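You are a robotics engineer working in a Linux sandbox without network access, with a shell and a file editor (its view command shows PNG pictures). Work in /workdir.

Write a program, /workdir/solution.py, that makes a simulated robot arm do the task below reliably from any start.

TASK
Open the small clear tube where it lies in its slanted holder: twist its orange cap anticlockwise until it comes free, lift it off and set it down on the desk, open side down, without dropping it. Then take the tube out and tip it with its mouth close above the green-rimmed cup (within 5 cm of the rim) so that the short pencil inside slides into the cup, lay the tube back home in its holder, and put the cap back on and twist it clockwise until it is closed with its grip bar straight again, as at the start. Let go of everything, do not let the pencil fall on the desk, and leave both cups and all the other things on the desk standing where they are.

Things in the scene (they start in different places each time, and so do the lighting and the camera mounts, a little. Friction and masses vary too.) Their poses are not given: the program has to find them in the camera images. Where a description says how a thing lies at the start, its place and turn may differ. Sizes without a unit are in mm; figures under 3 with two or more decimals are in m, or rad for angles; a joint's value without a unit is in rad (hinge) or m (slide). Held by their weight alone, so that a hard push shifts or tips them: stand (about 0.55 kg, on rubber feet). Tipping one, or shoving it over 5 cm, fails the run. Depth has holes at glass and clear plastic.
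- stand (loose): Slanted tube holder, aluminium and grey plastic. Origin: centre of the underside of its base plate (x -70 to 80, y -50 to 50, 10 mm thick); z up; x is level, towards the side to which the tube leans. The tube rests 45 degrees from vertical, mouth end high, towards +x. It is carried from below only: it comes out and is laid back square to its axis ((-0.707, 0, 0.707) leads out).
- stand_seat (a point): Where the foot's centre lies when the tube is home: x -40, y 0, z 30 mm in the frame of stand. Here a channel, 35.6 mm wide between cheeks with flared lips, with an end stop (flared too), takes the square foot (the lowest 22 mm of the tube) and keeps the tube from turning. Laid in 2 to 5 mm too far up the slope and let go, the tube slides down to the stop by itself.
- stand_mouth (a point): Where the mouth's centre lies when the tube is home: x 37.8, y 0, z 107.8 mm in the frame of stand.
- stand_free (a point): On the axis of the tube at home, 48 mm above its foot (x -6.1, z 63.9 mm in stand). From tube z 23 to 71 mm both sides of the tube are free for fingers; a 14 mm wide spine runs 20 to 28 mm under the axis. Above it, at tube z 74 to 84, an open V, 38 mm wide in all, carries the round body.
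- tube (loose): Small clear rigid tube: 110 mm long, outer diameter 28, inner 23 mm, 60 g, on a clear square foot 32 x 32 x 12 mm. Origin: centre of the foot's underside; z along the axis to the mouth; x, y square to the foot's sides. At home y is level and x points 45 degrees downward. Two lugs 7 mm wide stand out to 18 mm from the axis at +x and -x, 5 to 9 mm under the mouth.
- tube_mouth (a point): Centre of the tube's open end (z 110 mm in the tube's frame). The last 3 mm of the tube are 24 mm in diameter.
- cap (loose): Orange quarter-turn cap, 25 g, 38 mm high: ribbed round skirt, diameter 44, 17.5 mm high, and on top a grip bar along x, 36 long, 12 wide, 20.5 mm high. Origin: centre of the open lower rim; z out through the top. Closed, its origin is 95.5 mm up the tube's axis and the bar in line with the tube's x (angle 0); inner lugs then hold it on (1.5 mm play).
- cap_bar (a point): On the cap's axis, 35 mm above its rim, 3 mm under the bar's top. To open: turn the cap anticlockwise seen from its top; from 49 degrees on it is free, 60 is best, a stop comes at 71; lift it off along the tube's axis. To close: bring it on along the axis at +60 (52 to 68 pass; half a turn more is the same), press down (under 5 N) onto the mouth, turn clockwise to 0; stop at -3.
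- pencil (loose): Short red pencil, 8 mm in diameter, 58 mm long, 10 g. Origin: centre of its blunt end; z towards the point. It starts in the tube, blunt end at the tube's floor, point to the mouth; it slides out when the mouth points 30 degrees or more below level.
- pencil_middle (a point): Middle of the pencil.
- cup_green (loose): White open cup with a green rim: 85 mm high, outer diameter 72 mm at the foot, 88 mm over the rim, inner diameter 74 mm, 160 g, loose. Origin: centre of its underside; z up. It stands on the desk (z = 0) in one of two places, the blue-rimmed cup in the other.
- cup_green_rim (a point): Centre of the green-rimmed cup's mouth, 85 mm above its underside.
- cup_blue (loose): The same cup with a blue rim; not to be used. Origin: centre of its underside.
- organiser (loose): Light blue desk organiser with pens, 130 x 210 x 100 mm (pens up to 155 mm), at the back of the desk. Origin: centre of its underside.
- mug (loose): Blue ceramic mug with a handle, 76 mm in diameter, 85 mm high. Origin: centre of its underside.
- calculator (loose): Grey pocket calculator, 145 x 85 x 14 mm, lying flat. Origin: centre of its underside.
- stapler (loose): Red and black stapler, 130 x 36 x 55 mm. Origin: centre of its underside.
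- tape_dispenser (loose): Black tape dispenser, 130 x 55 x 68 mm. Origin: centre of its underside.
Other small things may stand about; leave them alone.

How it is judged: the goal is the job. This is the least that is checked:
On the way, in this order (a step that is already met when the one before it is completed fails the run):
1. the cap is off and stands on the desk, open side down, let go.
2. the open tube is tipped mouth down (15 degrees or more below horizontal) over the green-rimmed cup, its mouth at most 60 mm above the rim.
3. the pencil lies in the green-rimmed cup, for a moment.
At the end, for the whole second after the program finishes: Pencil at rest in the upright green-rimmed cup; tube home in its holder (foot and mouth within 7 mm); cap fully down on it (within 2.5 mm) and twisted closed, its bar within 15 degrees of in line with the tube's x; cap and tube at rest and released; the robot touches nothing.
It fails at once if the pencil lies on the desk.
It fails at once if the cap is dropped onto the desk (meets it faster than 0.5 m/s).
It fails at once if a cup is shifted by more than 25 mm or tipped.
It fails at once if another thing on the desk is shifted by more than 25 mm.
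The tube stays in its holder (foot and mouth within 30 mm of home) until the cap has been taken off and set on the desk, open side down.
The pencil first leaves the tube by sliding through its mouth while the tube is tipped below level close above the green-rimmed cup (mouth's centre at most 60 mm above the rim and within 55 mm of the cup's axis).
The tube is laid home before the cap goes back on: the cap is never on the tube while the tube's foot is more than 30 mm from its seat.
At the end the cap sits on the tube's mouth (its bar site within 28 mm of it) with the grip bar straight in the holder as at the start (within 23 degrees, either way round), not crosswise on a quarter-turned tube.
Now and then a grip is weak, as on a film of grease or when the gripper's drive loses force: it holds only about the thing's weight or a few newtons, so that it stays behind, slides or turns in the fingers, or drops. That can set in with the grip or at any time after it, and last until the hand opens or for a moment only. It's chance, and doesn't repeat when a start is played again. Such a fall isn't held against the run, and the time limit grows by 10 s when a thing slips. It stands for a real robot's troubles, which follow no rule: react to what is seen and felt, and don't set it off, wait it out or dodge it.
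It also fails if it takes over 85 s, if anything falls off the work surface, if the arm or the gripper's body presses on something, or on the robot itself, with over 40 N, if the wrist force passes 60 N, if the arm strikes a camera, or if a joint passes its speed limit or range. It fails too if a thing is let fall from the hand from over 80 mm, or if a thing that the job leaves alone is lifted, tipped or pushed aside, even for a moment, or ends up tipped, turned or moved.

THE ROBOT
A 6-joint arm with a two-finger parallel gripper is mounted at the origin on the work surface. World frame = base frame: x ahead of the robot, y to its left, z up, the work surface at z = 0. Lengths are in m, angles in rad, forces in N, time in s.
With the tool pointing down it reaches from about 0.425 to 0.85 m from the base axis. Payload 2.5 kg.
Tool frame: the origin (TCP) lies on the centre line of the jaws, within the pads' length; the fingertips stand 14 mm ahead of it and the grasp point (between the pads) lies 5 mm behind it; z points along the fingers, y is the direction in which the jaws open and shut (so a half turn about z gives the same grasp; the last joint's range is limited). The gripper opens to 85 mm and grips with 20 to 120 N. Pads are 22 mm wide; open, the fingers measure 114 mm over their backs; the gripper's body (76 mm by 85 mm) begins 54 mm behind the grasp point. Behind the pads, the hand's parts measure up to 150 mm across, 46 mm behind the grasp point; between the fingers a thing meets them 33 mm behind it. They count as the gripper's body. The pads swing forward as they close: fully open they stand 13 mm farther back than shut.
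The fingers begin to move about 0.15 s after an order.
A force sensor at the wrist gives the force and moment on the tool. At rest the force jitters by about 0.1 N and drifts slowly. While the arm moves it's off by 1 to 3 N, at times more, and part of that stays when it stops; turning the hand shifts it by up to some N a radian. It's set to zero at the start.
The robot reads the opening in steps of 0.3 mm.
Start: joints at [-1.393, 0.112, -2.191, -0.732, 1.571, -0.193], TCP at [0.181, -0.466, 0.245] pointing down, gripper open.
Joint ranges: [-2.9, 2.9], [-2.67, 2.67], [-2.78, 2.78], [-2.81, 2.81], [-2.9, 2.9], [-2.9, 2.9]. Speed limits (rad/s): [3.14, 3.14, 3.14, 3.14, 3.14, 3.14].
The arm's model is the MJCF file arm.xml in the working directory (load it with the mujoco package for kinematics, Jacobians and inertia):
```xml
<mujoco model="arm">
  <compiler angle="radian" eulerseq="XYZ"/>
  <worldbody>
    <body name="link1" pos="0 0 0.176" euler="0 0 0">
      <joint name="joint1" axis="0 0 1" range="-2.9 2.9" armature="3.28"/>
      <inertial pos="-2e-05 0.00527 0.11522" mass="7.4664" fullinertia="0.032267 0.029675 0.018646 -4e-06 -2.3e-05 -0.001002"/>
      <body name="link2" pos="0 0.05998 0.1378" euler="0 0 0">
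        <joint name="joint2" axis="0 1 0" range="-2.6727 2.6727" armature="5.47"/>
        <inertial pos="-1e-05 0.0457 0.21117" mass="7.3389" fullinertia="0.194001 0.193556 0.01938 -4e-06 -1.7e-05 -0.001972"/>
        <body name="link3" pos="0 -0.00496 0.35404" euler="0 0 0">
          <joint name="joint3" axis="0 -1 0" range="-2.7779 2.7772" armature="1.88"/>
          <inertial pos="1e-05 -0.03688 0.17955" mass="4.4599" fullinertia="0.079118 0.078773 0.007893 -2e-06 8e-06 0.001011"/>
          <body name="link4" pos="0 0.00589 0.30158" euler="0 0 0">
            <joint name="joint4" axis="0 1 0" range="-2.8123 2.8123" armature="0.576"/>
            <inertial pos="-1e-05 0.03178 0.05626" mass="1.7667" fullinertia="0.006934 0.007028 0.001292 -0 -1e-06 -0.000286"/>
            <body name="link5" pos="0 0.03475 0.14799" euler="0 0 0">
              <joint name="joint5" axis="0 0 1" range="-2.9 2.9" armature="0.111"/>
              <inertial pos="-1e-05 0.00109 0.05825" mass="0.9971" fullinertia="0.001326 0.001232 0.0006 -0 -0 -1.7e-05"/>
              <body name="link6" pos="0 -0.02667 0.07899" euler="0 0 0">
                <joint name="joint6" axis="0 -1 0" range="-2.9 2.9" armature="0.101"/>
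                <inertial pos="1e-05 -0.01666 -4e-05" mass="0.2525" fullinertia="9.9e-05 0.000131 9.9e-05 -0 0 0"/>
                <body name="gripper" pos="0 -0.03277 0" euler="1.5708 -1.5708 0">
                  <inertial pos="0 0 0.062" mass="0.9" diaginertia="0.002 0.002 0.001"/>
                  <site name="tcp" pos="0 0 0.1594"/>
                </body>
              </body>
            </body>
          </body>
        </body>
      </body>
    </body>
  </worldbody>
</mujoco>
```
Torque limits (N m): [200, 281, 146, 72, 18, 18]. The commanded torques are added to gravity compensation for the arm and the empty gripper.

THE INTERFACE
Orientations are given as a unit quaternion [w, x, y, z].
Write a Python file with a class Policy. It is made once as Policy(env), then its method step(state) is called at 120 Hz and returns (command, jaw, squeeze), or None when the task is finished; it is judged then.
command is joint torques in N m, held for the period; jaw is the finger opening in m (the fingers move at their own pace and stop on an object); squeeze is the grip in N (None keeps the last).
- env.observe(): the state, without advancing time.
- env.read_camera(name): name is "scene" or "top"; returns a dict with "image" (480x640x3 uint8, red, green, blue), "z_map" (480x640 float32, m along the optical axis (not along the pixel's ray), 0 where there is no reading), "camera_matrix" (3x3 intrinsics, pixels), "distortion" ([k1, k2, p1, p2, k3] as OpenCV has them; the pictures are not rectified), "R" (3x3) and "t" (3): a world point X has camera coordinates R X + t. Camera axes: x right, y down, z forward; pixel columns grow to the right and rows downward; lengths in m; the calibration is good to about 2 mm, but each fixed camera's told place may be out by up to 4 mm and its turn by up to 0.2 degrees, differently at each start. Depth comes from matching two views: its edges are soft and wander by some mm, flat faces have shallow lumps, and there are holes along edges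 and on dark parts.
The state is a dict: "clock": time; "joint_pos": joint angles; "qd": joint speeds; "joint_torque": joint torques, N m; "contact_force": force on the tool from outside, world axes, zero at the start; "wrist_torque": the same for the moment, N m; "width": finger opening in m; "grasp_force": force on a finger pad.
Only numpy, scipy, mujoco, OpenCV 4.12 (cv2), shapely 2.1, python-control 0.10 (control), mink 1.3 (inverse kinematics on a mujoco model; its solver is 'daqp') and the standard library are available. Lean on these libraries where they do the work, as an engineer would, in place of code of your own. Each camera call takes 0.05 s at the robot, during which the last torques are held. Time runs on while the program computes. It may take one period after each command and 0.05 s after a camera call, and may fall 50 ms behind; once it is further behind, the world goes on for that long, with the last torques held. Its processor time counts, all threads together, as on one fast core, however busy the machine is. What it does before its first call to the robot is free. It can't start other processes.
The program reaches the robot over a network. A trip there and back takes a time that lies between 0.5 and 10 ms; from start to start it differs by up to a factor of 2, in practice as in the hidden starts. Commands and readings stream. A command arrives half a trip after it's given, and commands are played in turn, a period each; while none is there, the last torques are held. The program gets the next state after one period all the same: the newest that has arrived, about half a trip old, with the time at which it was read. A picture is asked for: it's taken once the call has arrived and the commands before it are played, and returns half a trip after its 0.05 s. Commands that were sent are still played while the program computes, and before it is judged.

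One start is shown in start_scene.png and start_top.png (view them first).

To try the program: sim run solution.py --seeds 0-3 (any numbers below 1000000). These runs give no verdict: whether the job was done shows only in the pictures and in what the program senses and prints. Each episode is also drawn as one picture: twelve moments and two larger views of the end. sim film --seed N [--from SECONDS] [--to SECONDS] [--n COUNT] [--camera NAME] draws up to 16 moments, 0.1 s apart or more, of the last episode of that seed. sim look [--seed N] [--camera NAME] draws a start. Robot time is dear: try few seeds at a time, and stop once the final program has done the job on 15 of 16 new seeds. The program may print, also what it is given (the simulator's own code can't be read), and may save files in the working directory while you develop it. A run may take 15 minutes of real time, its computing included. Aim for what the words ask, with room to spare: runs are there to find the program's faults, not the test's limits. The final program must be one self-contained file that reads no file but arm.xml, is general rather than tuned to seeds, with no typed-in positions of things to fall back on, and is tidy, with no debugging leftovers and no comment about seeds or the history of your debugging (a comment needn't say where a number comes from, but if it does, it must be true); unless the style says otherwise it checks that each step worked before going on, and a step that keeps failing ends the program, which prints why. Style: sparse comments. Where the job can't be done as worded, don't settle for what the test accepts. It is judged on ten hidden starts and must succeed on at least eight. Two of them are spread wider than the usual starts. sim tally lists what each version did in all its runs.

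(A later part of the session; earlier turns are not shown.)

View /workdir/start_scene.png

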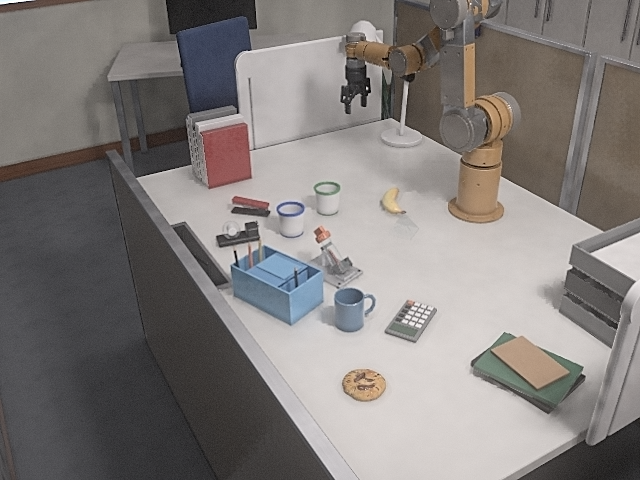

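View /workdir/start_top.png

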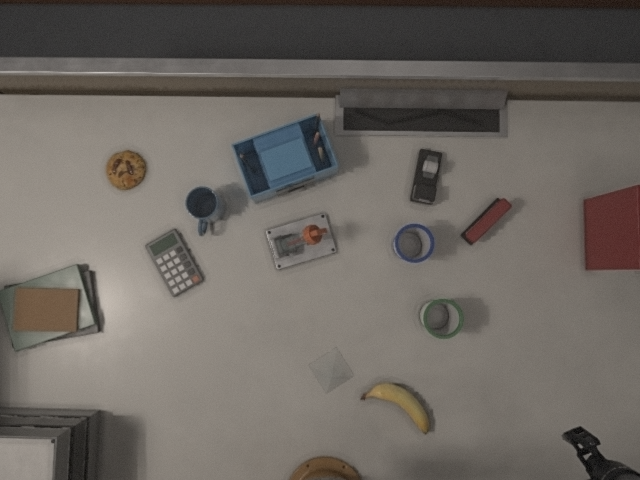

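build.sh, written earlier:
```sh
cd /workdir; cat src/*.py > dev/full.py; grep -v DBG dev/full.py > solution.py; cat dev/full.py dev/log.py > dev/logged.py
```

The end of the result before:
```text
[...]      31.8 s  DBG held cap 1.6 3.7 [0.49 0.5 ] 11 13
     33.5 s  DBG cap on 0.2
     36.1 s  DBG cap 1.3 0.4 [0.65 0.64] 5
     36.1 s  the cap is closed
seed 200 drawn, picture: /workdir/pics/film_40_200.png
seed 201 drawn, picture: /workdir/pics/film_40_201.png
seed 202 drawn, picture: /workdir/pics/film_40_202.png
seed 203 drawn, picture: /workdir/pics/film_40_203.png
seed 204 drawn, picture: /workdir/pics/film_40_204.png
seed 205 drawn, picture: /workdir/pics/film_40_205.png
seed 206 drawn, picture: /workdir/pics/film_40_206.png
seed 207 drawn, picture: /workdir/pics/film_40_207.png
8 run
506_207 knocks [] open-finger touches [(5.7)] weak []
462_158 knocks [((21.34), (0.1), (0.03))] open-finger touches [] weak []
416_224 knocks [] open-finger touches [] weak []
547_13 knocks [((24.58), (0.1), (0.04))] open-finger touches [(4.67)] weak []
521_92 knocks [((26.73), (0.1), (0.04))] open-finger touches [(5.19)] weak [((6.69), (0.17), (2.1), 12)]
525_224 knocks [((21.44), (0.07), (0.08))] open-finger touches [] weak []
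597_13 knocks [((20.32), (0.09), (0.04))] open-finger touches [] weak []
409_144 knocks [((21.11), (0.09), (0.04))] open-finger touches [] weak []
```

```bash
cd /workdir; python - <<'E'
import sys;sys.path.insert(0,'dev');from ed import edit
edit('e_task.py',("    height = np.interp(elevation, np.array([-40, -15, 0, 12]) * DEG, [0.024, 0.031, 0.042, 0.058])","    height = 0.024 + 0.038 * (elevation + 42 * DEG) ** 2"),
("        if not self.confirm_cap(views):\n            raise Setback(\"the cap does not stand","        if not self.cap_sure:\n            cap = find_cap(views, self.cap_seat)\n            if cap is None or cap[2, 2] < 0.8:\n                raise Setback(\"the cap does not stand open side down\")\n        if not self.confirm_cap(views):\n            raise Setback(\"the cap does not stand"))
E
sh build.sh; cat > dev/wide.py <<'E'
import pickle,sys,traceback,collections
exec(open('solution.py').read())
from multiprocessing import Pool
BASE=[]
for k in range(10):
    d=pickle.load(open(f'data/s{k}.pkl','rb'));top=View(d['top'][:3],Camera());S=find_stand(top);BASE.append((Desk(top,S,shift(.181,-.466,.245)),S,find_cup(top)))
class Env:
    def observe(s):return dict(clock=0,joint_pos=np.array([-1.393,0.112,-2.191,-0.732,1.571,-0.193]),width=.085,grasp_force=40)
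class V:
    def hidden(s,p):return False
class P(Policy):
    T=0;lacks=0;worst=1
    def say(s,t):s.msgs.append(str(t))
    def look(s,frames=2):
        s.T+=.35;return [V(),V()]
        yield
    def wait(s,t):s.T+=t;yield
    def pause(s):s.T+=.09;yield
    def survey(s):
        s.note(stand=s.S);s.note(tube=s.home,cap=s.cap_seat);s.plan_cap_grips();s.jaw=CAP_JAW;yield
    def calibrate(s,c):s.calibrated=True
    confirm_tube=confirm_cap=pencil_has_gone=lambda s,v:True
    def seen_grip(s,g,v,slack=1):return g
    def seen_cap_grip(s,g):
        return g
        yield
    def route(s,g):
        r=super().route(g);s.lacks=max(s.lacks,r[1]);return r
    def follow(s,path,speed=.2,least=.35,limit=0):
        poses=np.array([path(x) for x in np.linspace(0,1,25)]);Q=np.array([s.arm.ik(p,ELBOW_GIVE) for p in poses]);j=24*abs(np.diff(Q,axis=0)).max();L=norm(np.diff(poses[:,:3,3],axis=0),axis=1).sum()
        j8=8*abs(np.diff(Q[::3],axis=0)).max();T=max(least,1.875*L/speed,1.875*j8/2.3,np.sqrt(5.8*j8/6.5),np.sqrt(5.8*L/1.5));s.T+=T
        x=np.linspace(0,1,200);s.vmax=max(getattr(s,'vmax',0),(abs(np.diff([np.interp(ease(x),np.linspace(0,1,25),Q[:,i]) for i in range(6)],axis=1)).max()*199/T))
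        assert abs(Q[0]-s.q).max()<2e-3,'jump'
        s.worst=min(s.worst,min(s.desk.gaps(np.r_[s.arm.shape(q,s.width)[0],placed(p,s.load)]).min() for p,q in zip(poses,Q)))
        s.q=Q[-1];return True
        yield
    def probe(s,d,dist,speed=.014,force=0):
        n=sys._getframe(1).f_code.co_name;c={'feel_cap_on_tube':dist-.011,'set_cap_down':.0042,'lay_tube':.02,'put_cap_on':.018}[n];s.T+=.2+c/speed
        s.q=s.arm.ik(shift(*(c*d))@s.hand,ELBOW_GIVE);return c
        yield
    def set_jaw(s,j):s.jaw=j;s.state['width']=j;s.T+=.4;yield
    def centre_on(s,z):
        s.T+=1;return np.zeros(3)
        yield
    def grip(s,z):s.jaw=0;s.state['width']=s.held=z;s.T+=.3;yield
    @property
    def width(s):return s.jaw if s.jaw>0 else s.state['width']
def one(i):
    r=np.random.default_rng(i);D,S0,c0=BASE[i%10]
    th=D.things.data;th=th[norm(th[:,:2]-c0[:2],axis=1)>.06];cl=D.clutter.data;cl=cl[(norm(cl-c0[:2],axis=1)>.08)&(norm(cl-S0[:2,3],axis=1)>.125)];T=cKDTree(cl)
    while 1:
        az,rr=r.uniform(-.08,.62),r.uniform(.42,.7);S=shift(rr*np.cos(az),rr*np.sin(az))@turn('z',r.uniform(-138,-42)*DEG);c=np.array([r.uniform(.3,.75),r.uniform(-.45,0),.085])
        plate=apply(S,grid(np.arange(-.07,.081,.01),np.arange(-.05,.051,.01),[0]))[:,:2]
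        if T.query(plate)[0].min()>.003 and T.query(c[:2])[0]>.045 and norm(plate-c[:2],axis=1).min()>.06 and .4<norm(c[:2])<.78:break
    d=Desk.__new__(Desk);d.things=cKDTree(np.r_[th,np.vstack([c+ring(.043,-z,30) for z in(0,.025,.05)])]);d.clutter=cKDTree(np.r_[cl,plate,(c+ring(.048,0,30))[:,:2],[c[:2]]])
    p=P(Env());p.msgs=[];p.S,p.cup,p.desk=S,c,d;err=''
    try:
        for _ in p.script:pass
    except Exception as e:err=str(e)+' @'+'>'.join(f.name for f in traceback.extract_tb(e.__traceback__)[3:])
    return i,S[:2,3].round(3),round(heading(S[:,0])/DEG),c[:2].round(2),err,round(p.T,1),round(p.lacks,3),round(p.worst,3),round(getattr(p,'vmax',0),2)
if __name__=='__main__':
    R=Pool(4).map(one,range(int(sys.argv[1])))
    for r in R:
        if r[4] or r[6]>.01 or r[7]<.005 or r[8]>2.7:print(*r)
    print(sum(bool(r[4]) for r in R),len(R),np.percentile([r[5] for r in R],[50,95,100]))
E
time python dev/wide.py 400
```

```text
1 [0.445 0.108] -99 [ 0.39 -0.33] jump @recap>twist>follow 36.4 0 0.019 1.92
2 [0.43  0.197] -133 [ 0.42 -0.15] the arm cannot turn the cap @uncap>take_cap_off>twist>best_of 7.2 0 1 2.03
7 [0.472 0.129] -137 [ 0.39 -0.14] a pose is beyond a joint's range @uncap>take_cap_off>twist>regrip>line>follow>ik 8.3 0 1 1.77
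10 [0.452 0.246] -83 [ 0.64 -0.08]  37.3 0.021 0.002 2.3
25 [0.42  0.014] -117 [ 0.47 -0.45] jump @recap>twist>follow 34.9 0 0.019 2.3
26 [0.469 0.127] -132 [ 0.62 -0.08] a pose is beyond a joint's range @uncap>take_cap_off>twist>regrip>line>follow>ik 9.5 0 1 1.61
45 [0.539 0.179] -65 [ 0.67 -0.22] there is no free way for the arm @empty_tube>pour>travel 16.8 0.026 0.058 2.3
46 [0.376 0.232] -112 [ 0.58 -0.03] the cap is out of the arm's reach @plan_cap_grips>best_of 0 0 1 0
64 [0.367 0.228] -83 [ 0.52 -0.04] jump @recap>twist>follow 36.2 0 0.019 1.92
68 [ 0.478 -0.011] -130 [ 0.36 -0.38] jump @recap>twist>follow 36.0 0.0 0.019 1.94
70 [0.464 0.114] -138 [ 0.65 -0.35] the arm cannot turn the cap @uncap>take_cap_off>twist>best_of 6.9 0 1 2.19
85 [0.434 0.223] -100 [ 0.59 -0.06] jump @recap>twist>follow 33.8 0.0 0.019 2.3
96 [0.416 0.222] -125 [ 0.51 -0.03] the arm cannot turn the cap @uncap>take_cap_off>twist>best_of 7.3 0 1 1.9
100 [0.385 0.213] -88 [ 0.55 -0.35] jump @recap>twist>follow 34.6 0 0.019 2.3
103 [0.456 0.095] -131 [ 0.31 -0.45] a pose is beyond a joint's range @uncap>take_cap_off>twist>regrip>line>follow>ik 6.9 0 1 2.2
106 [0.354 0.246] -126 [ 0.51 -0.02] the cap is out of the arm's reach @plan_cap_grips>best_of 0 0 1 0
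111 [0.415 0.262] -127 [ 0.4  -0.25] the cap is out of the arm's reach @plan_cap_grips>best_of 0 0 1 0
112 [0.628 0.172] -113 [ 0.44 -0.12]  39.7 0 -0.007 1.92
116 [0.385 0.214] -114 [ 0.72 -0.14] the cap is out of the arm's reach @plan_cap_grips>best_of 0 0 1 0
118 [0.528 0.191] -80 [ 0.67 -0.16]  37.7 0.014 0.01 2.22
121 [ 0.445 -0.003] -113 [ 0.39 -0.33] jump @recap>twist>follow 35.7 0 0.019 1.92
134 [0.49  0.174] -134 [ 0.45 -0.11] a pose is beyond a joint's range @uncap>take_cap_off>twist>regrip>line>follow>ik 8.0 0 0.049 1.65
144 [0.388 0.2  ] -109 [ 0.34 -0.32] the arm cannot turn the cap @uncap>take_cap_off>twist>best_of 5.9 0 1 1.72
147 [0.431 0.146] -138 [ 0.3  -0.42] the cap is out of the arm's reach @plan_cap_grips>best_of 0 0 1 0
158 [0.446 0.194] -93 [ 0.56 -0.18] jump @recap>twist>follow 36.0 0 0.019 1.92
169 [0.604 0.295] -44 [ 0.34 -0.29] 'V' object has no attribute 'image' @recap>put_cap_on>track_stand>fit_screws 38.8 0.003 -0.005 1.97
171 [0.401 0.239] -125 [ 0.31 -0.32] the arm cannot turn the cap @uncap>take_cap_off>twist>best_of 7.4 0 1 1.89
178 [0.389 0.189] -138 [ 0.64 -0.33] the cap is out of the arm's reach @plan_cap_grips>best_of 0 0 1 0
179 [0.409 0.188] -130 [ 0.62 -0.13] the cap is out of the arm's reach @plan_cap_grips>best_of 0 0 1 0
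188 [0.596 0.135] -110 [ 0.59 -0.18]  37.2 0.016 0.006 1.92
189 [0.365 0.226] -76 [ 0.47 -0.42] jump @recap>twist>follow 38.4 0 0.019 1.92
198 [0.472 0.181] -76 [ 0.64 -0.21]  35.3 0.016 0.007 2.16
201 [0.443 0.044] -118 [ 0.4  -0.26] jump @recap>twist>follow 34.6 0 0.019 1.98
213 [0.409 0.254] -132 [ 0.43 -0.15] the cap is out of the arm's reach @plan_cap_grips>best_of 0 0 1 0
216 [0.438 0.14 ] -97 [ 0.53 -0.02] jump @recap>twist>follow 33.6 0 0.019 2.3
221 [0.412 0.129] -132 [ 0.45 -0.16] the cap is out of the arm's reach @plan_cap_grips>best_of 0 0 1 0
229 [0.485 0.246] -132 [ 0.41 -0.01] a pose is beyond a joint's range @uncap>take_cap_off>regrip>line>follow>ik 8.6 0 0.07 2.08
235 [0.414 0.259] -134 [ 0.35 -0.44] the cap is out of the arm's reach @plan_cap_grips>best_of 0 0 1 0
237 [ 0.433 -0.009] -115 [ 0.44 -0.2 ] jump @recap>twist>follow 32.1 0 0.019 2.3
239 [0.382 0.211] -129 [ 0.51 -0.4 ] the cap is out of the arm's reach @plan_cap_grips>best_of 0 0 1 0
250 [0.368 0.206] -91 [ 0.53 -0.1 ] jump @recap>twist>follow 32.8 0 0.019 2.3
270 [0.632 0.262] -122 [ 0.34 -0.32]  39.7 0.02 0.001 1.92
271 [0.606 0.178] -125 [ 0.37 -0.23]  41.9 0.012 0.006 1.92
273 [0.494 0.01 ] -121 [ 0.41 -0.21] jump @recap>twist>follow 35.5 0 0.019 1.92
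274 [0.586 0.239] -75 [ 0.65 -0.41] the tube cannot be tipped over the cup @empty_tube>pour>plan_pour>best_of 18.2 0.0 0.014 2.28
278 [0.419 0.182] -111 [ 0.57 -0.33] the arm cannot turn the cap @uncap>take_cap_off>twist>best_of 5.4 0 1 1.79
286 [0.427 0.015] -132 [ 0.34 -0.38] the arm cannot turn the cap @recap>twist>best_of 40.4 0 0.019 2.24
290 [0.437 0.129] -120 [ 0.69 -0.16] the arm cannot turn the cap @uncap>take_cap_off>twist>best_of 5.3 0 0.076 1.97
292 [0.352 0.23 ] -123 [ 0.51 -0.03] the cap is out of the arm's reach @plan_cap_grips>best_of 0 0 1 0
294 [0.427 0.244] -96 [ 0.5  -0.06] jump @recap>twist>follow 36.4 0 0.019 1.92
299 [0.482 0.214] -135 [ 0.62 -0.16] a pose is beyond a joint's range @uncap>take_cap_off>twist>regrip>line>follow>ik 8.2 0 1 1.8
301 [0.39  0.197] -112 [ 0.46 -0.09] the cap is out of the arm's reach @plan_cap_grips>best_of 0 0 1 0
304 [0.413 0.212] -137 [ 0.45 -0.43] the cap is out of the arm's reach @plan_cap_grips>best_of 0 0 1 0
315 [0.446 0.032] -105 [ 0.32 -0.36] jump @recap>twist>follow 36.1 0 0.019 1.92
318 [0.584 0.186] -111 [ 0.65 -0.18] there is no free way for the arm @empty_tube>pour>travel 16.9 0.025 0.003 2.08
319 [0.613 0.282] -46 [ 0.38 -0.43] 'V' object has no attribute 'image' @recap>put_cap_on>track_stand>fit_screws 38.9 0.01 -0.007 1.96
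326 [0.46  0.053] -113 [ 0.73 -0.08] jump @recap>twist>follow 36.0 0 0.019 2.3
327 [0.434 0.119] -125 [ 0.38 -0.19] the arm cannot turn the cap @uncap>take_cap_off>twist>best_of 5.7 0 1 2.02
329 [0.622 0.277] -49 [ 0.41 -0.4 ] 'V' object has no attribute 'image' @recap>put_cap_on>track_stand>fit_screws 38.2 0.01 -0.007 1.95
332 [0.405 0.212] -83 [ 0.54 -0.13] jump @recap>twist>follow 36.1 0 0.019 1.92
338 [0.389 0.234] -112 [ 0.59 -0.28] the arm cannot turn the cap @uncap>take_cap_off>twist>best_of 6.1 0 1 1.72
339 [0.429 0.179] -134 [ 0.65 -0.17] the arm cannot turn the cap @uncap>take_cap_off>twist>best_of 7.1 0 1 2.08
341 [0.366 0.234] -114 [ 0.41 -0.39] the cap is out of the arm's reach @plan_cap_grips>best_of 0 0 1 0
343 [0.394 0.201] -113 [ 0.34 -0.31] the arm cannot turn the cap @uncap>take_cap_off>twist>best_of 6.0 0 1 1.76
347 [0.453 0.254] -124 [ 0.44 -0.01] a pose is beyond a joint's range @uncap>take_cap_off>twist>regrip>line>follow>ik 8.3 0 0.03 1.63
351 [0.413 0.294] -125 [ 0.43 -0.28] a pose is beyond a joint's range @uncap>take_cap_off>twist>regrip>line>follow>ik 9.4 0 1 1.83
352 [0.404 0.252] -122 [ 0.34 -0.32] the arm cannot turn the cap @uncap>take_cap_off>twist>best_of 7.4 0 1 1.84
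354 [0.427 0.011] -75 [ 0.71 -0.14]  40.9 0.011 0.006 1.99
359 [0.434 0.237] -97 [ 0.66 -0.05] jump @recap>twist>follow 37.2 0 0.019 1.92
366 [0.43  0.205] -98 [ 0.34 -0.27] jump @recap>twist>follow 39.2 0 0.019 1.92
371 [0.445 0.261] -129 [ 0.47 -0.18] a pose is beyond a joint's range @uncap>take_cap_off>twist>regrip>line>follow>ik 9.0 0 1 1.6
373 [0.393 0.228] -83 [ 0.33 -0.4 ] jump @recap>twist>follow 38.7 0 0.019 1.92
376 [0.456 0.134] -129 [ 0.56 -0.44] a pose is beyond a joint's range @uncap>take_cap_off>twist>regrip>line>follow>ik 8.0 0 1 1.98
378 [0.434 0.142] -124 [ 0.3  -0.35] the arm cannot turn the cap @uncap>take_cap_off>twist>best_of 5.8 0 1 1.97
390 [0.351 0.236] -59 [ 0.7  -0.15] there is no free way for the arm @empty_tube>pour>travel 16.7 0.035 0.074 2.3
392 [0.43  0.118] -101 [ 0.47 -0.1 ] jump @recap>twist>follow 32.9 0 0.019 2.3
394 [0.391 0.202] -89 [ 0.62 -0.11] jump @recap>twist>follow 37.4 0 0.019 1.92
396 [0.413 0.118] -92 [ 0.45 -0.05] jump @recap>twist>follow 32.2 0 0.019 2.3
70 400 [37.2 40.9 51. ]

real	1m8.160s
user	4m6.623s
sys	0m0.468s
```

```bash
cd /workdir; python - <<'E'
import sys;sys.path.insert(0,'dev');from ed import edit
edit('d_motion.py',("((0, 0), (0, 3), (3, 2), (0, 6), (6, 5), (0, 10), (7, 11), (0, 16), (8, 20))","ARCHES"),
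("ELBOW_GIVE = 0.06\n","ELBOW_GIVE = 0.06\nARCHES = ((0, 0), (0, 3), (3, 2), (0, 6), (6, 5), (-6, 5), (0, 10), (7, 11), (-9, 10), (0, 16), (8, 20), (-9, 18))\n"),
('''"""Joint-space path, arched as far as needed to clear everything; and the clearance it lacks."""''','''"""Joint-space path, arched (cm outward, cm up) as far as needed; and the clearance it still lacks."""'''))
edit('e_task.py',("            yield from self.regrip(grip, angle)\n","            yield from self.regrip(grip, angle)\n            grip = inv(self.cap_seat @ turn(\"z\", angle)) @ self.hand\n"),
("ignore=self.obstacles) < 0:\n                break","ignore=self.obstacles) == -1:\n                break"),
("    def plan_pour","    def pour(",'''    def plan_pour(self, grip, steepest):
        """Direction in which to tip the tube: room around it, a free way there, the mouth up until then."""
        ranked, options = [], []
        for azimuth in np.arange(-180, 180, 12) * DEG:
            poses = [pouring(self.cup, azimuth, e) @ grip for e in (POUR_START, -15 * DEG, steepest)]
            gap = self.gap(poses, TUBE_WIDTH, self.load[:-1])
            if gap > -0.005:
                joints = np.array([self.q] + [self.arm.ik(p) for p in poses])
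                on_the_way = [self.arm.fk(self.q + s * (joints[1] - self.q)) @ inv(grip) for s in (0.3, 0.5, 0.7, 0.85)]
                if min(tube[2, 2] for tube in on_the_way) > 0.02:
                    ranked.append((min(gap, 0.018) - 0.003 * abs(np.diff(joints, axis=0)).max(1).sum(), azimuth))
        for merit, azimuth in sorted(ranked, reverse=True)[:8]:
            lack = max(self.route(pouring(self.cup, azimuth, POUR_START) @ grip)[1], 0)
            options.append((merit - lack, azimuth))
            if lack < 0.002:
                break
        return best_of(options, "the tube cannot be tipped over the cup") if options or self.tube_home else None

'''))
s=open('dev/wide.py').read()
s=s.replace("    return i,S[:2,3]","""    A=Arm();A.limits=A.limits+10
    try:err=err and err+' M0=%s'%(A.model.jnt_range[:,1]-abs(A.ik(S@TUBE_IN_STAND@CAP_ON_TUBE@bar_grip(0,0))))[2:4].round(3)
    except Unreachable:err+=' M0=none'
    return i,S[:2,3]""")
open('dev/wide.py','w').write(s)
E
sh build.sh; python dev/wide.py 400 | awk '{print}' | cut -c1-190
```

```text
2 [0.43  0.197] -133 [ 0.42 -0.15] the arm cannot turn the cap @uncap>take_cap_off>twist>best_of M0=[ 0.117 -0.408] 7.2 0 1 2.03
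7 [0.472 0.129] -137 [ 0.39 -0.14] a pose is beyond a joint's range @uncap>take_cap_off>twist>regrip>line>follow>ik M0=[ 0.124 -0.178] 8.3 0 1 1.77
10 [0.452 0.246] -83 [ 0.64 -0.08]  36.3 0.015 0.019 2.3
26 [0.469 0.127] -132 [ 0.62 -0.08] a pose is beyond a joint's range @uncap>take_cap_off>twist>regrip>line>follow>ik M0=[ 0.077 -0.026] 9.5 0 1 1.61
45 [0.539 0.179] -65 [ 0.67 -0.22]  35.7 0.025 0.019 2.3
46 [0.376 0.232] -112 [ 0.58 -0.03] the cap is out of the arm's reach @plan_cap_grips>best_of M0=[-0.095 -0.252] 0 0 1 0
70 [0.464 0.114] -138 [ 0.65 -0.35] the arm cannot turn the cap @uncap>take_cap_off>twist>best_of M0=[ 0.086 -0.233] 6.9 0 1 2.19
96 [0.416 0.222] -125 [ 0.51 -0.03] the arm cannot turn the cap @uncap>take_cap_off>twist>best_of M0=[ 0.078 -0.318] 7.3 0 1 1.9
103 [0.456 0.095] -131 [ 0.31 -0.45] a pose is beyond a joint's range @uncap>take_cap_off>twist>regrip>line>follow>ik M0=[-0.011 -0.003] 6.9 0 1 2.2
106 [0.354 0.246] -126 [ 0.51 -0.02] the cap is out of the arm's reach @plan_cap_grips>best_of M0=[ 0.058 -0.788] 0 0 1 0
111 [0.415 0.262] -127 [ 0.4  -0.25] the cap is out of the arm's reach @plan_cap_grips>best_of M0=[ 0.181 -0.329] 0 0 1 0
112 [0.628 0.172] -113 [ 0.44 -0.12]  39.6 0 -0.007 1.92
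116 [0.385 0.214] -114 [ 0.72 -0.14] the cap is out of the arm's reach @plan_cap_grips>best_of M0=[-0.101 -0.259] 0 0 1 0
118 [0.528 0.191] -80 [ 0.67 -0.16]  38.1 0.014 0.019 2.22
134 [0.49  0.174] -134 [ 0.45 -0.11] a pose is beyond a joint's range @uncap>take_cap_off>twist>regrip>line>follow>ik M0=[ 0.226 -0.042] 8.0 0 0.049 1.65
144 [0.388 0.2  ] -109 [ 0.34 -0.32] the arm cannot turn the cap @uncap>take_cap_off>twist>best_of M0=[-0.13   0.166] 5.9 0 1 1.72
147 [0.431 0.146] -138 [ 0.3  -0.42] the cap is out of the arm's reach @plan_cap_grips>best_of M0=[ 0.062 -0.521] 0 0 1 0
169 [0.604 0.295] -44 [ 0.34 -0.29]  38.8 0.001 -0.005 1.97
171 [0.401 0.239] -125 [ 0.31 -0.32] the arm cannot turn the cap @uncap>take_cap_off>twist>best_of M0=[ 0.085 -0.414] 7.4 0 1 1.89
178 [0.389 0.189] -138 [ 0.64 -0.33] the cap is out of the arm's reach @plan_cap_grips>best_of M0=[ 0.089 -0.797] 0 0 1 0
179 [0.409 0.188] -130 [ 0.62 -0.13] the cap is out of the arm's reach @plan_cap_grips>best_of M0=[ 0.035 -0.539] 0 0 1 0
213 [0.409 0.254] -132 [ 0.43 -0.15] the cap is out of the arm's reach @plan_cap_grips>best_of M0=[ 0.191 -0.455] 0 0 1 0
221 [0.412 0.129] -132 [ 0.45 -0.16] the cap is out of the arm's reach @plan_cap_grips>best_of M0=[-0.071 -0.601] 0 0 1 0
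229 [0.485 0.246] -132 [ 0.41 -0.01] a pose is beyond a joint's range @uncap>take_cap_off>regrip>line>follow>ik M0=[ 0.324 -0.023] 8.6 0 0.07 2.08
235 [0.414 0.259] -134 [ 0.35 -0.44] the cap is out of the arm's reach @plan_cap_grips>best_of M0=[ 0.22  -0.431] 0 0 1 0
239 [0.382 0.211] -129 [ 0.51 -0.4 ] the cap is out of the arm's reach @plan_cap_grips>best_of M0=[ 0.033 -0.705] 0 0 1 0
270 [0.632 0.262] -122 [ 0.34 -0.32]  38.5 0.023 0.002 1.92
274 [0.586 0.239] -75 [ 0.65 -0.41] the tube cannot be tipped over the cup @empty_tube>pour>plan_pour>best_of M0=[1.026 2.263] 18.1 0 0.014 2.28
278 [0.419 0.182] -111 [ 0.57 -0.33] the arm cannot turn the cap @uncap>take_cap_off>twist>best_of M0=[-0.046  0.437] 5.4 0 1 1.79
286 [0.427 0.015] -132 [ 0.34 -0.38] the arm cannot turn the cap @recap>twist>best_of M0=[-0.156  0.311] 40.4 0 0.019 2.24
290 [0.437 0.129] -120 [ 0.69 -0.16] the arm cannot turn the cap @uncap>take_cap_off>twist>best_of M0=[-0.057  0.296] 5.3 0 0.076 1.97
292 [0.352 0.23 ] -123 [ 0.51 -0.03] the cap is out of the arm's reach @plan_cap_grips>best_of M0=[-0.019 -0.842] 0 0 1 0
299 [0.482 0.214] -135 [ 0.62 -0.16] a pose is beyond a joint's range @uncap>take_cap_off>twist>regrip>line>follow>ik M0=[ 0.277 -0.115] 8.2 0 1 1.8
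301 [0.39  0.197] -112 [ 0.46 -0.09] the cap is out of the arm's reach @plan_cap_grips>best_of M0=[-0.13  -0.014] 0 0 1 0
304 [0.413 0.212] -137 [ 0.45 -0.43] the cap is out of the arm's reach @plan_cap_grips>best_of M0=[ 0.156 -0.576] 0 0 1 0
318 [0.584 0.186] -111 [ 0.65 -0.18]  37.3 0.025 0.003 2.08
319 [0.613 0.282] -46 [ 0.38 -0.43]  39.5 0.003 -0.007 1.96
327 [0.434 0.119] -125 [ 0.38 -0.19] the arm cannot turn the cap @uncap>take_cap_off>twist>best_of M0=[-0.077 -0.013] 5.7 0 1 2.02
329 [0.622 0.277] -49 [ 0.41 -0.4 ]  38.7 0.006 -0.007 1.95
338 [0.389 0.234] -112 [ 0.59 -0.28] the arm cannot turn the cap @uncap>take_cap_off>twist>best_of M0=[-0.054 -0.081] 6.1 0 1 1.72
339 [0.429 0.179] -134 [ 0.65 -0.17] the arm cannot turn the cap @uncap>take_cap_off>twist>best_of M0=[ 0.093 -0.459] 7.1 0 1 2.08
341 [0.366 0.234] -114 [ 0.41 -0.39] the cap is out of the arm's reach @plan_cap_grips>best_of M0=[-0.095 -0.49 ] 0 0 1 0
343 [0.394 0.201] -113 [ 0.34 -0.31] the arm cannot turn the cap @uncap>take_cap_off>twist>best_of M0=[-0.108 -0.01 ] 6.0 0 1 1.76
347 [0.453 0.254] -124 [ 0.44 -0.01] a pose is beyond a joint's range @uncap>take_cap_off>twist>regrip>line>follow>ik M0=[ 0.223 -0.041] 8.3 0 0.03 1.63
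351 [0.413 0.294] -125 [ 0.43 -0.28] a pose is beyond a joint's range @uncap>take_cap_off>twist>regrip>line>follow>ik M0=[ 0.227 -0.237] 9.0 0.001 1 1.83
352 [0.404 0.252] -122 [ 0.34 -0.32] the arm cannot turn the cap @uncap>take_cap_off>twist>best_of M0=[ 0.101 -0.318] 7.4 0 1 1.84
354 [0.427 0.011] -75 [ 0.71 -0.14]  38.0 0.011 0.019 2.3
371 [0.445 0.261] -129 [ 0.47 -0.18] a pose is beyond a joint's range @uncap>take_cap_off>twist>regrip>line>follow>ik M0=[ 0.245 -0.172] 8.5 0.0 1 1.48
376 [0.456 0.134] -129 [ 0.56 -0.44] a pose is beyond a joint's range @uncap>take_cap_off>twist>regrip>line>follow>ik M0=[ 0.037 -0.053] 8.0 0 1 1.98
378 [0.434 0.142] -124 [ 0.3  -0.35] the arm cannot turn the cap @uncap>take_cap_off>twist>best_of M0=[-0.045 -0.036] 5.8 0 1 1.97
390 [0.351 0.236] -59 [ 0.7  -0.15]  37.5 0.033 0.019 2.3
40 400 [37.05  40.505 51.   ]
```

```bash
cd /workdir; python - <<'E'
import sys;sys.path.insert(0,'dev');from ed import edit
edit('e_task.py',("            if not (yield from self.line(pose, limit=6 + 15 * lean)):","            if not (yield from self.follow(self.way_round_bar(pose, angle), limit=6 + 15 * lean)):"),
("    def twist(",'''    def way_round_bar(self, goal, angle):
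        """Path of the open fingers to a new grip, tilted sideways on the way if a joint needs it."""
        straight, bar = between(self.hand, goal), self.on_cap(shift(z=SKIRT_HEIGHT), angle)
        for tilt in np.array([0, 7, -7, 14, -14]) * DEG:
            def path(s, tilt=tilt):
                return bar @ turn("x", tilt * np.sin(np.pi * s)) @ inv(bar) @ straight(s)
            if self.gap([path(s) for s in np.linspace(0.05, 0.95, 13)], self.jaw, ignore=self.obstacles) > -1:
                return path
        return straight

    def twist('''))
E
sh build.sh; cat > dev/w2.py <<'E'
exec(open('dev/wide.py').read().split("if __name__")[0])
def route(s,g):
    path,lack=Policy.route(s,g)
    if lack>.008:
        Ps=[path(x) for x in np.linspace(0,1,15)];j=max(s.jaw,s.width);print('  ',[f.name for f in traceback.extract_stack()[-4:-1]],round(lack,3),(s.gaps(Ps,j,s.load,airborne=True)*1e3).astype(int),(s.gaps(Ps,j,s.load,ignore=s.obstacles)*1e3).astype(int))
    return path,lack
P.route=route
for i in(45,390,270,318,274,26,103,134,229,347,376):print(one(i))
E
python dev/w2.py
```

```text
   ['empty_tube', 'pour', 'plan_pour'] 0.025 [-3 21 30 30 30 30 30 30 30 30 30 30 18 -7 24] [30 30 30 30 30 30 30 30 30 30 30 30 18 -7 24]
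(45, array([0.539, 0.179]), -65, array([ 0.67, -0.22]), '', np.float64(35.7), 0, np.float64(0.019), np.float64(2.3))
   ['empty_tube', 'pour', 'plan_pour'] 0.033 [ -3  24  30  30  30  30  30  30  30  30  30  30  26 -18  22] [ 30  30  30  30  30  30  30  30  30  30  30  30  26 -18  22]
   ['empty_tube', 'pour', 'plan_pour'] 0.032 [ -3  24  30  30  30  30  30  30  30  30  30  30  12 -15  22] [ 30  30  30  30  30  30  30  30  30  30  30  30  12 -15  22]
   ['empty_tube', 'pour', 'plan_pour'] 0.026 [-3  7 24 28 30 30 30 30 30 30 30 30 20 -1 22] [30 30 30 30 30 30 30 30 30 30 30 30 20 -1 22]
   ['empty_tube', 'pour', 'plan_pour'] 0.033 [-3 23 30 30 30 30 30 30 30 30 30 30  4 -8 28] [30 30 30 30 30 30 30 30 30 30 30 30  4 -8 28]
   ['empty_tube', 'pour', 'plan_pour'] 0.027 [ -3  30  30  30  30  30  30  30  30  30  30  30  11 -10  30] [ 30  30  30  30  30  30  30  30  30  30  30  30  11 -10  30]
   ['empty_tube', 'pour', 'plan_pour'] 0.023 [-3 30 30 30 30 30 30 30 30 30 30 30 11  9 30] [30 30 30 30 30 30 30 30 30 30 30 30 11  9 30]
(390, array([0.351, 0.236]), -59, array([ 0.7 , -0.15]), '', np.float64(37.5), 0, np.float64(0.019), np.float64(2.3))
   ['empty_tube', 'pour', 'plan_pour'] 0.023 [-3  4 -1  4 14 30 30 30 30 30 30 30 30 30 30] [ 1 21 -1  4 14 30 30 30 30 30 30 30 30 30 30]
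   ['empty_tube', 'pour', 'plan_pour'] 0.023 [-3  4 -1  5 16 30 30 30 30 30 30 30 30 30 30] [ 1 20 -1  5 16 30 30 30 30 30 30 30 30 30 30]
   ['empty_tube', 'pour', 'plan_pour'] 0.01 [-3 15 20 23 30 30 30 30 30 30 30 30 30 30 30] [ 1 30 20 23 30 30 30 30 30 30 30 30 30 30 30]
   ['empty_tube', 'pour', 'plan_pour'] 0.022 [-3  4  0  5 18 30 30 30 30 30 30 30 30 30 30] [ 1 19  0  5 18 30 30 30 30 30 30 30 30 30 30]
(270, array([0.632, 0.262]), -122, array([ 0.34, -0.32]), '', np.float64(38.5), 0, np.float64(0.002), np.float64(1.92))
   ['empty_tube', 'pour', 'plan_pour'] 0.025 [-3 21 30 30 30 30 30 30 30 30 30 30 19 -7 19] [ 3 21 30 30 30 30 30 30 30 30 30 30 19 -7 19]
   ['empty_tube', 'pour', 'plan_pour'] 0.017 [-3 21 30 30 30 30 30 30 30 30 30 30 19  8 30] [ 3 21 30 30 30 30 30 30 30 30 30 30 19  8 30]
(318, array([0.584, 0.186]), -111, array([ 0.65, -0.18]), '', np.float64(37.3), 0, np.float64(0.003), np.float64(2.08))
(274, array([0.586, 0.239]), -75, array([ 0.65, -0.41]), 'the tube cannot be tipped over the cup @empty_tube>pour>plan_pour>best_of M0=[1.026 2.263]', np.float64(18.1), 0, np.float64(0.014), np.float64(2.28))
(26, array([0.469, 0.127]), -132, array([ 0.62, -0.08]), '', np.float64(48.2), 0, np.float64(0.019), np.float64(2.3))
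(103, array([0.456, 0.095]), -131, array([ 0.31, -0.45]), "a pose is beyond a joint's range @uncap>take_cap_off>twist>regrip>follow>ik M0=[-0.011 -0.003]", np.float64(6.9), 0, 1, np.float64(2.2))
(134, array([0.49 , 0.174]), -134, array([ 0.45, -0.11]), '', np.float64(49.1), 0, np.float64(0.019), np.float64(2.29))
(229, array([0.485, 0.246]), -132, array([ 0.41, -0.01]), '', np.float64(42.2), 0, np.float64(0.019), np.float64(2.3))
(347, array([0.453, 0.254]), -124, array([ 0.44, -0.01]), '', np.float64(49.1), 0, np.float64(0.019), np.float64(2.28))
(376, array([0.456, 0.134]), -129, array([ 0.56, -0.44]), '', np.float64(47.7), 0, np.float64(0.018), np.float64(2.2))
```

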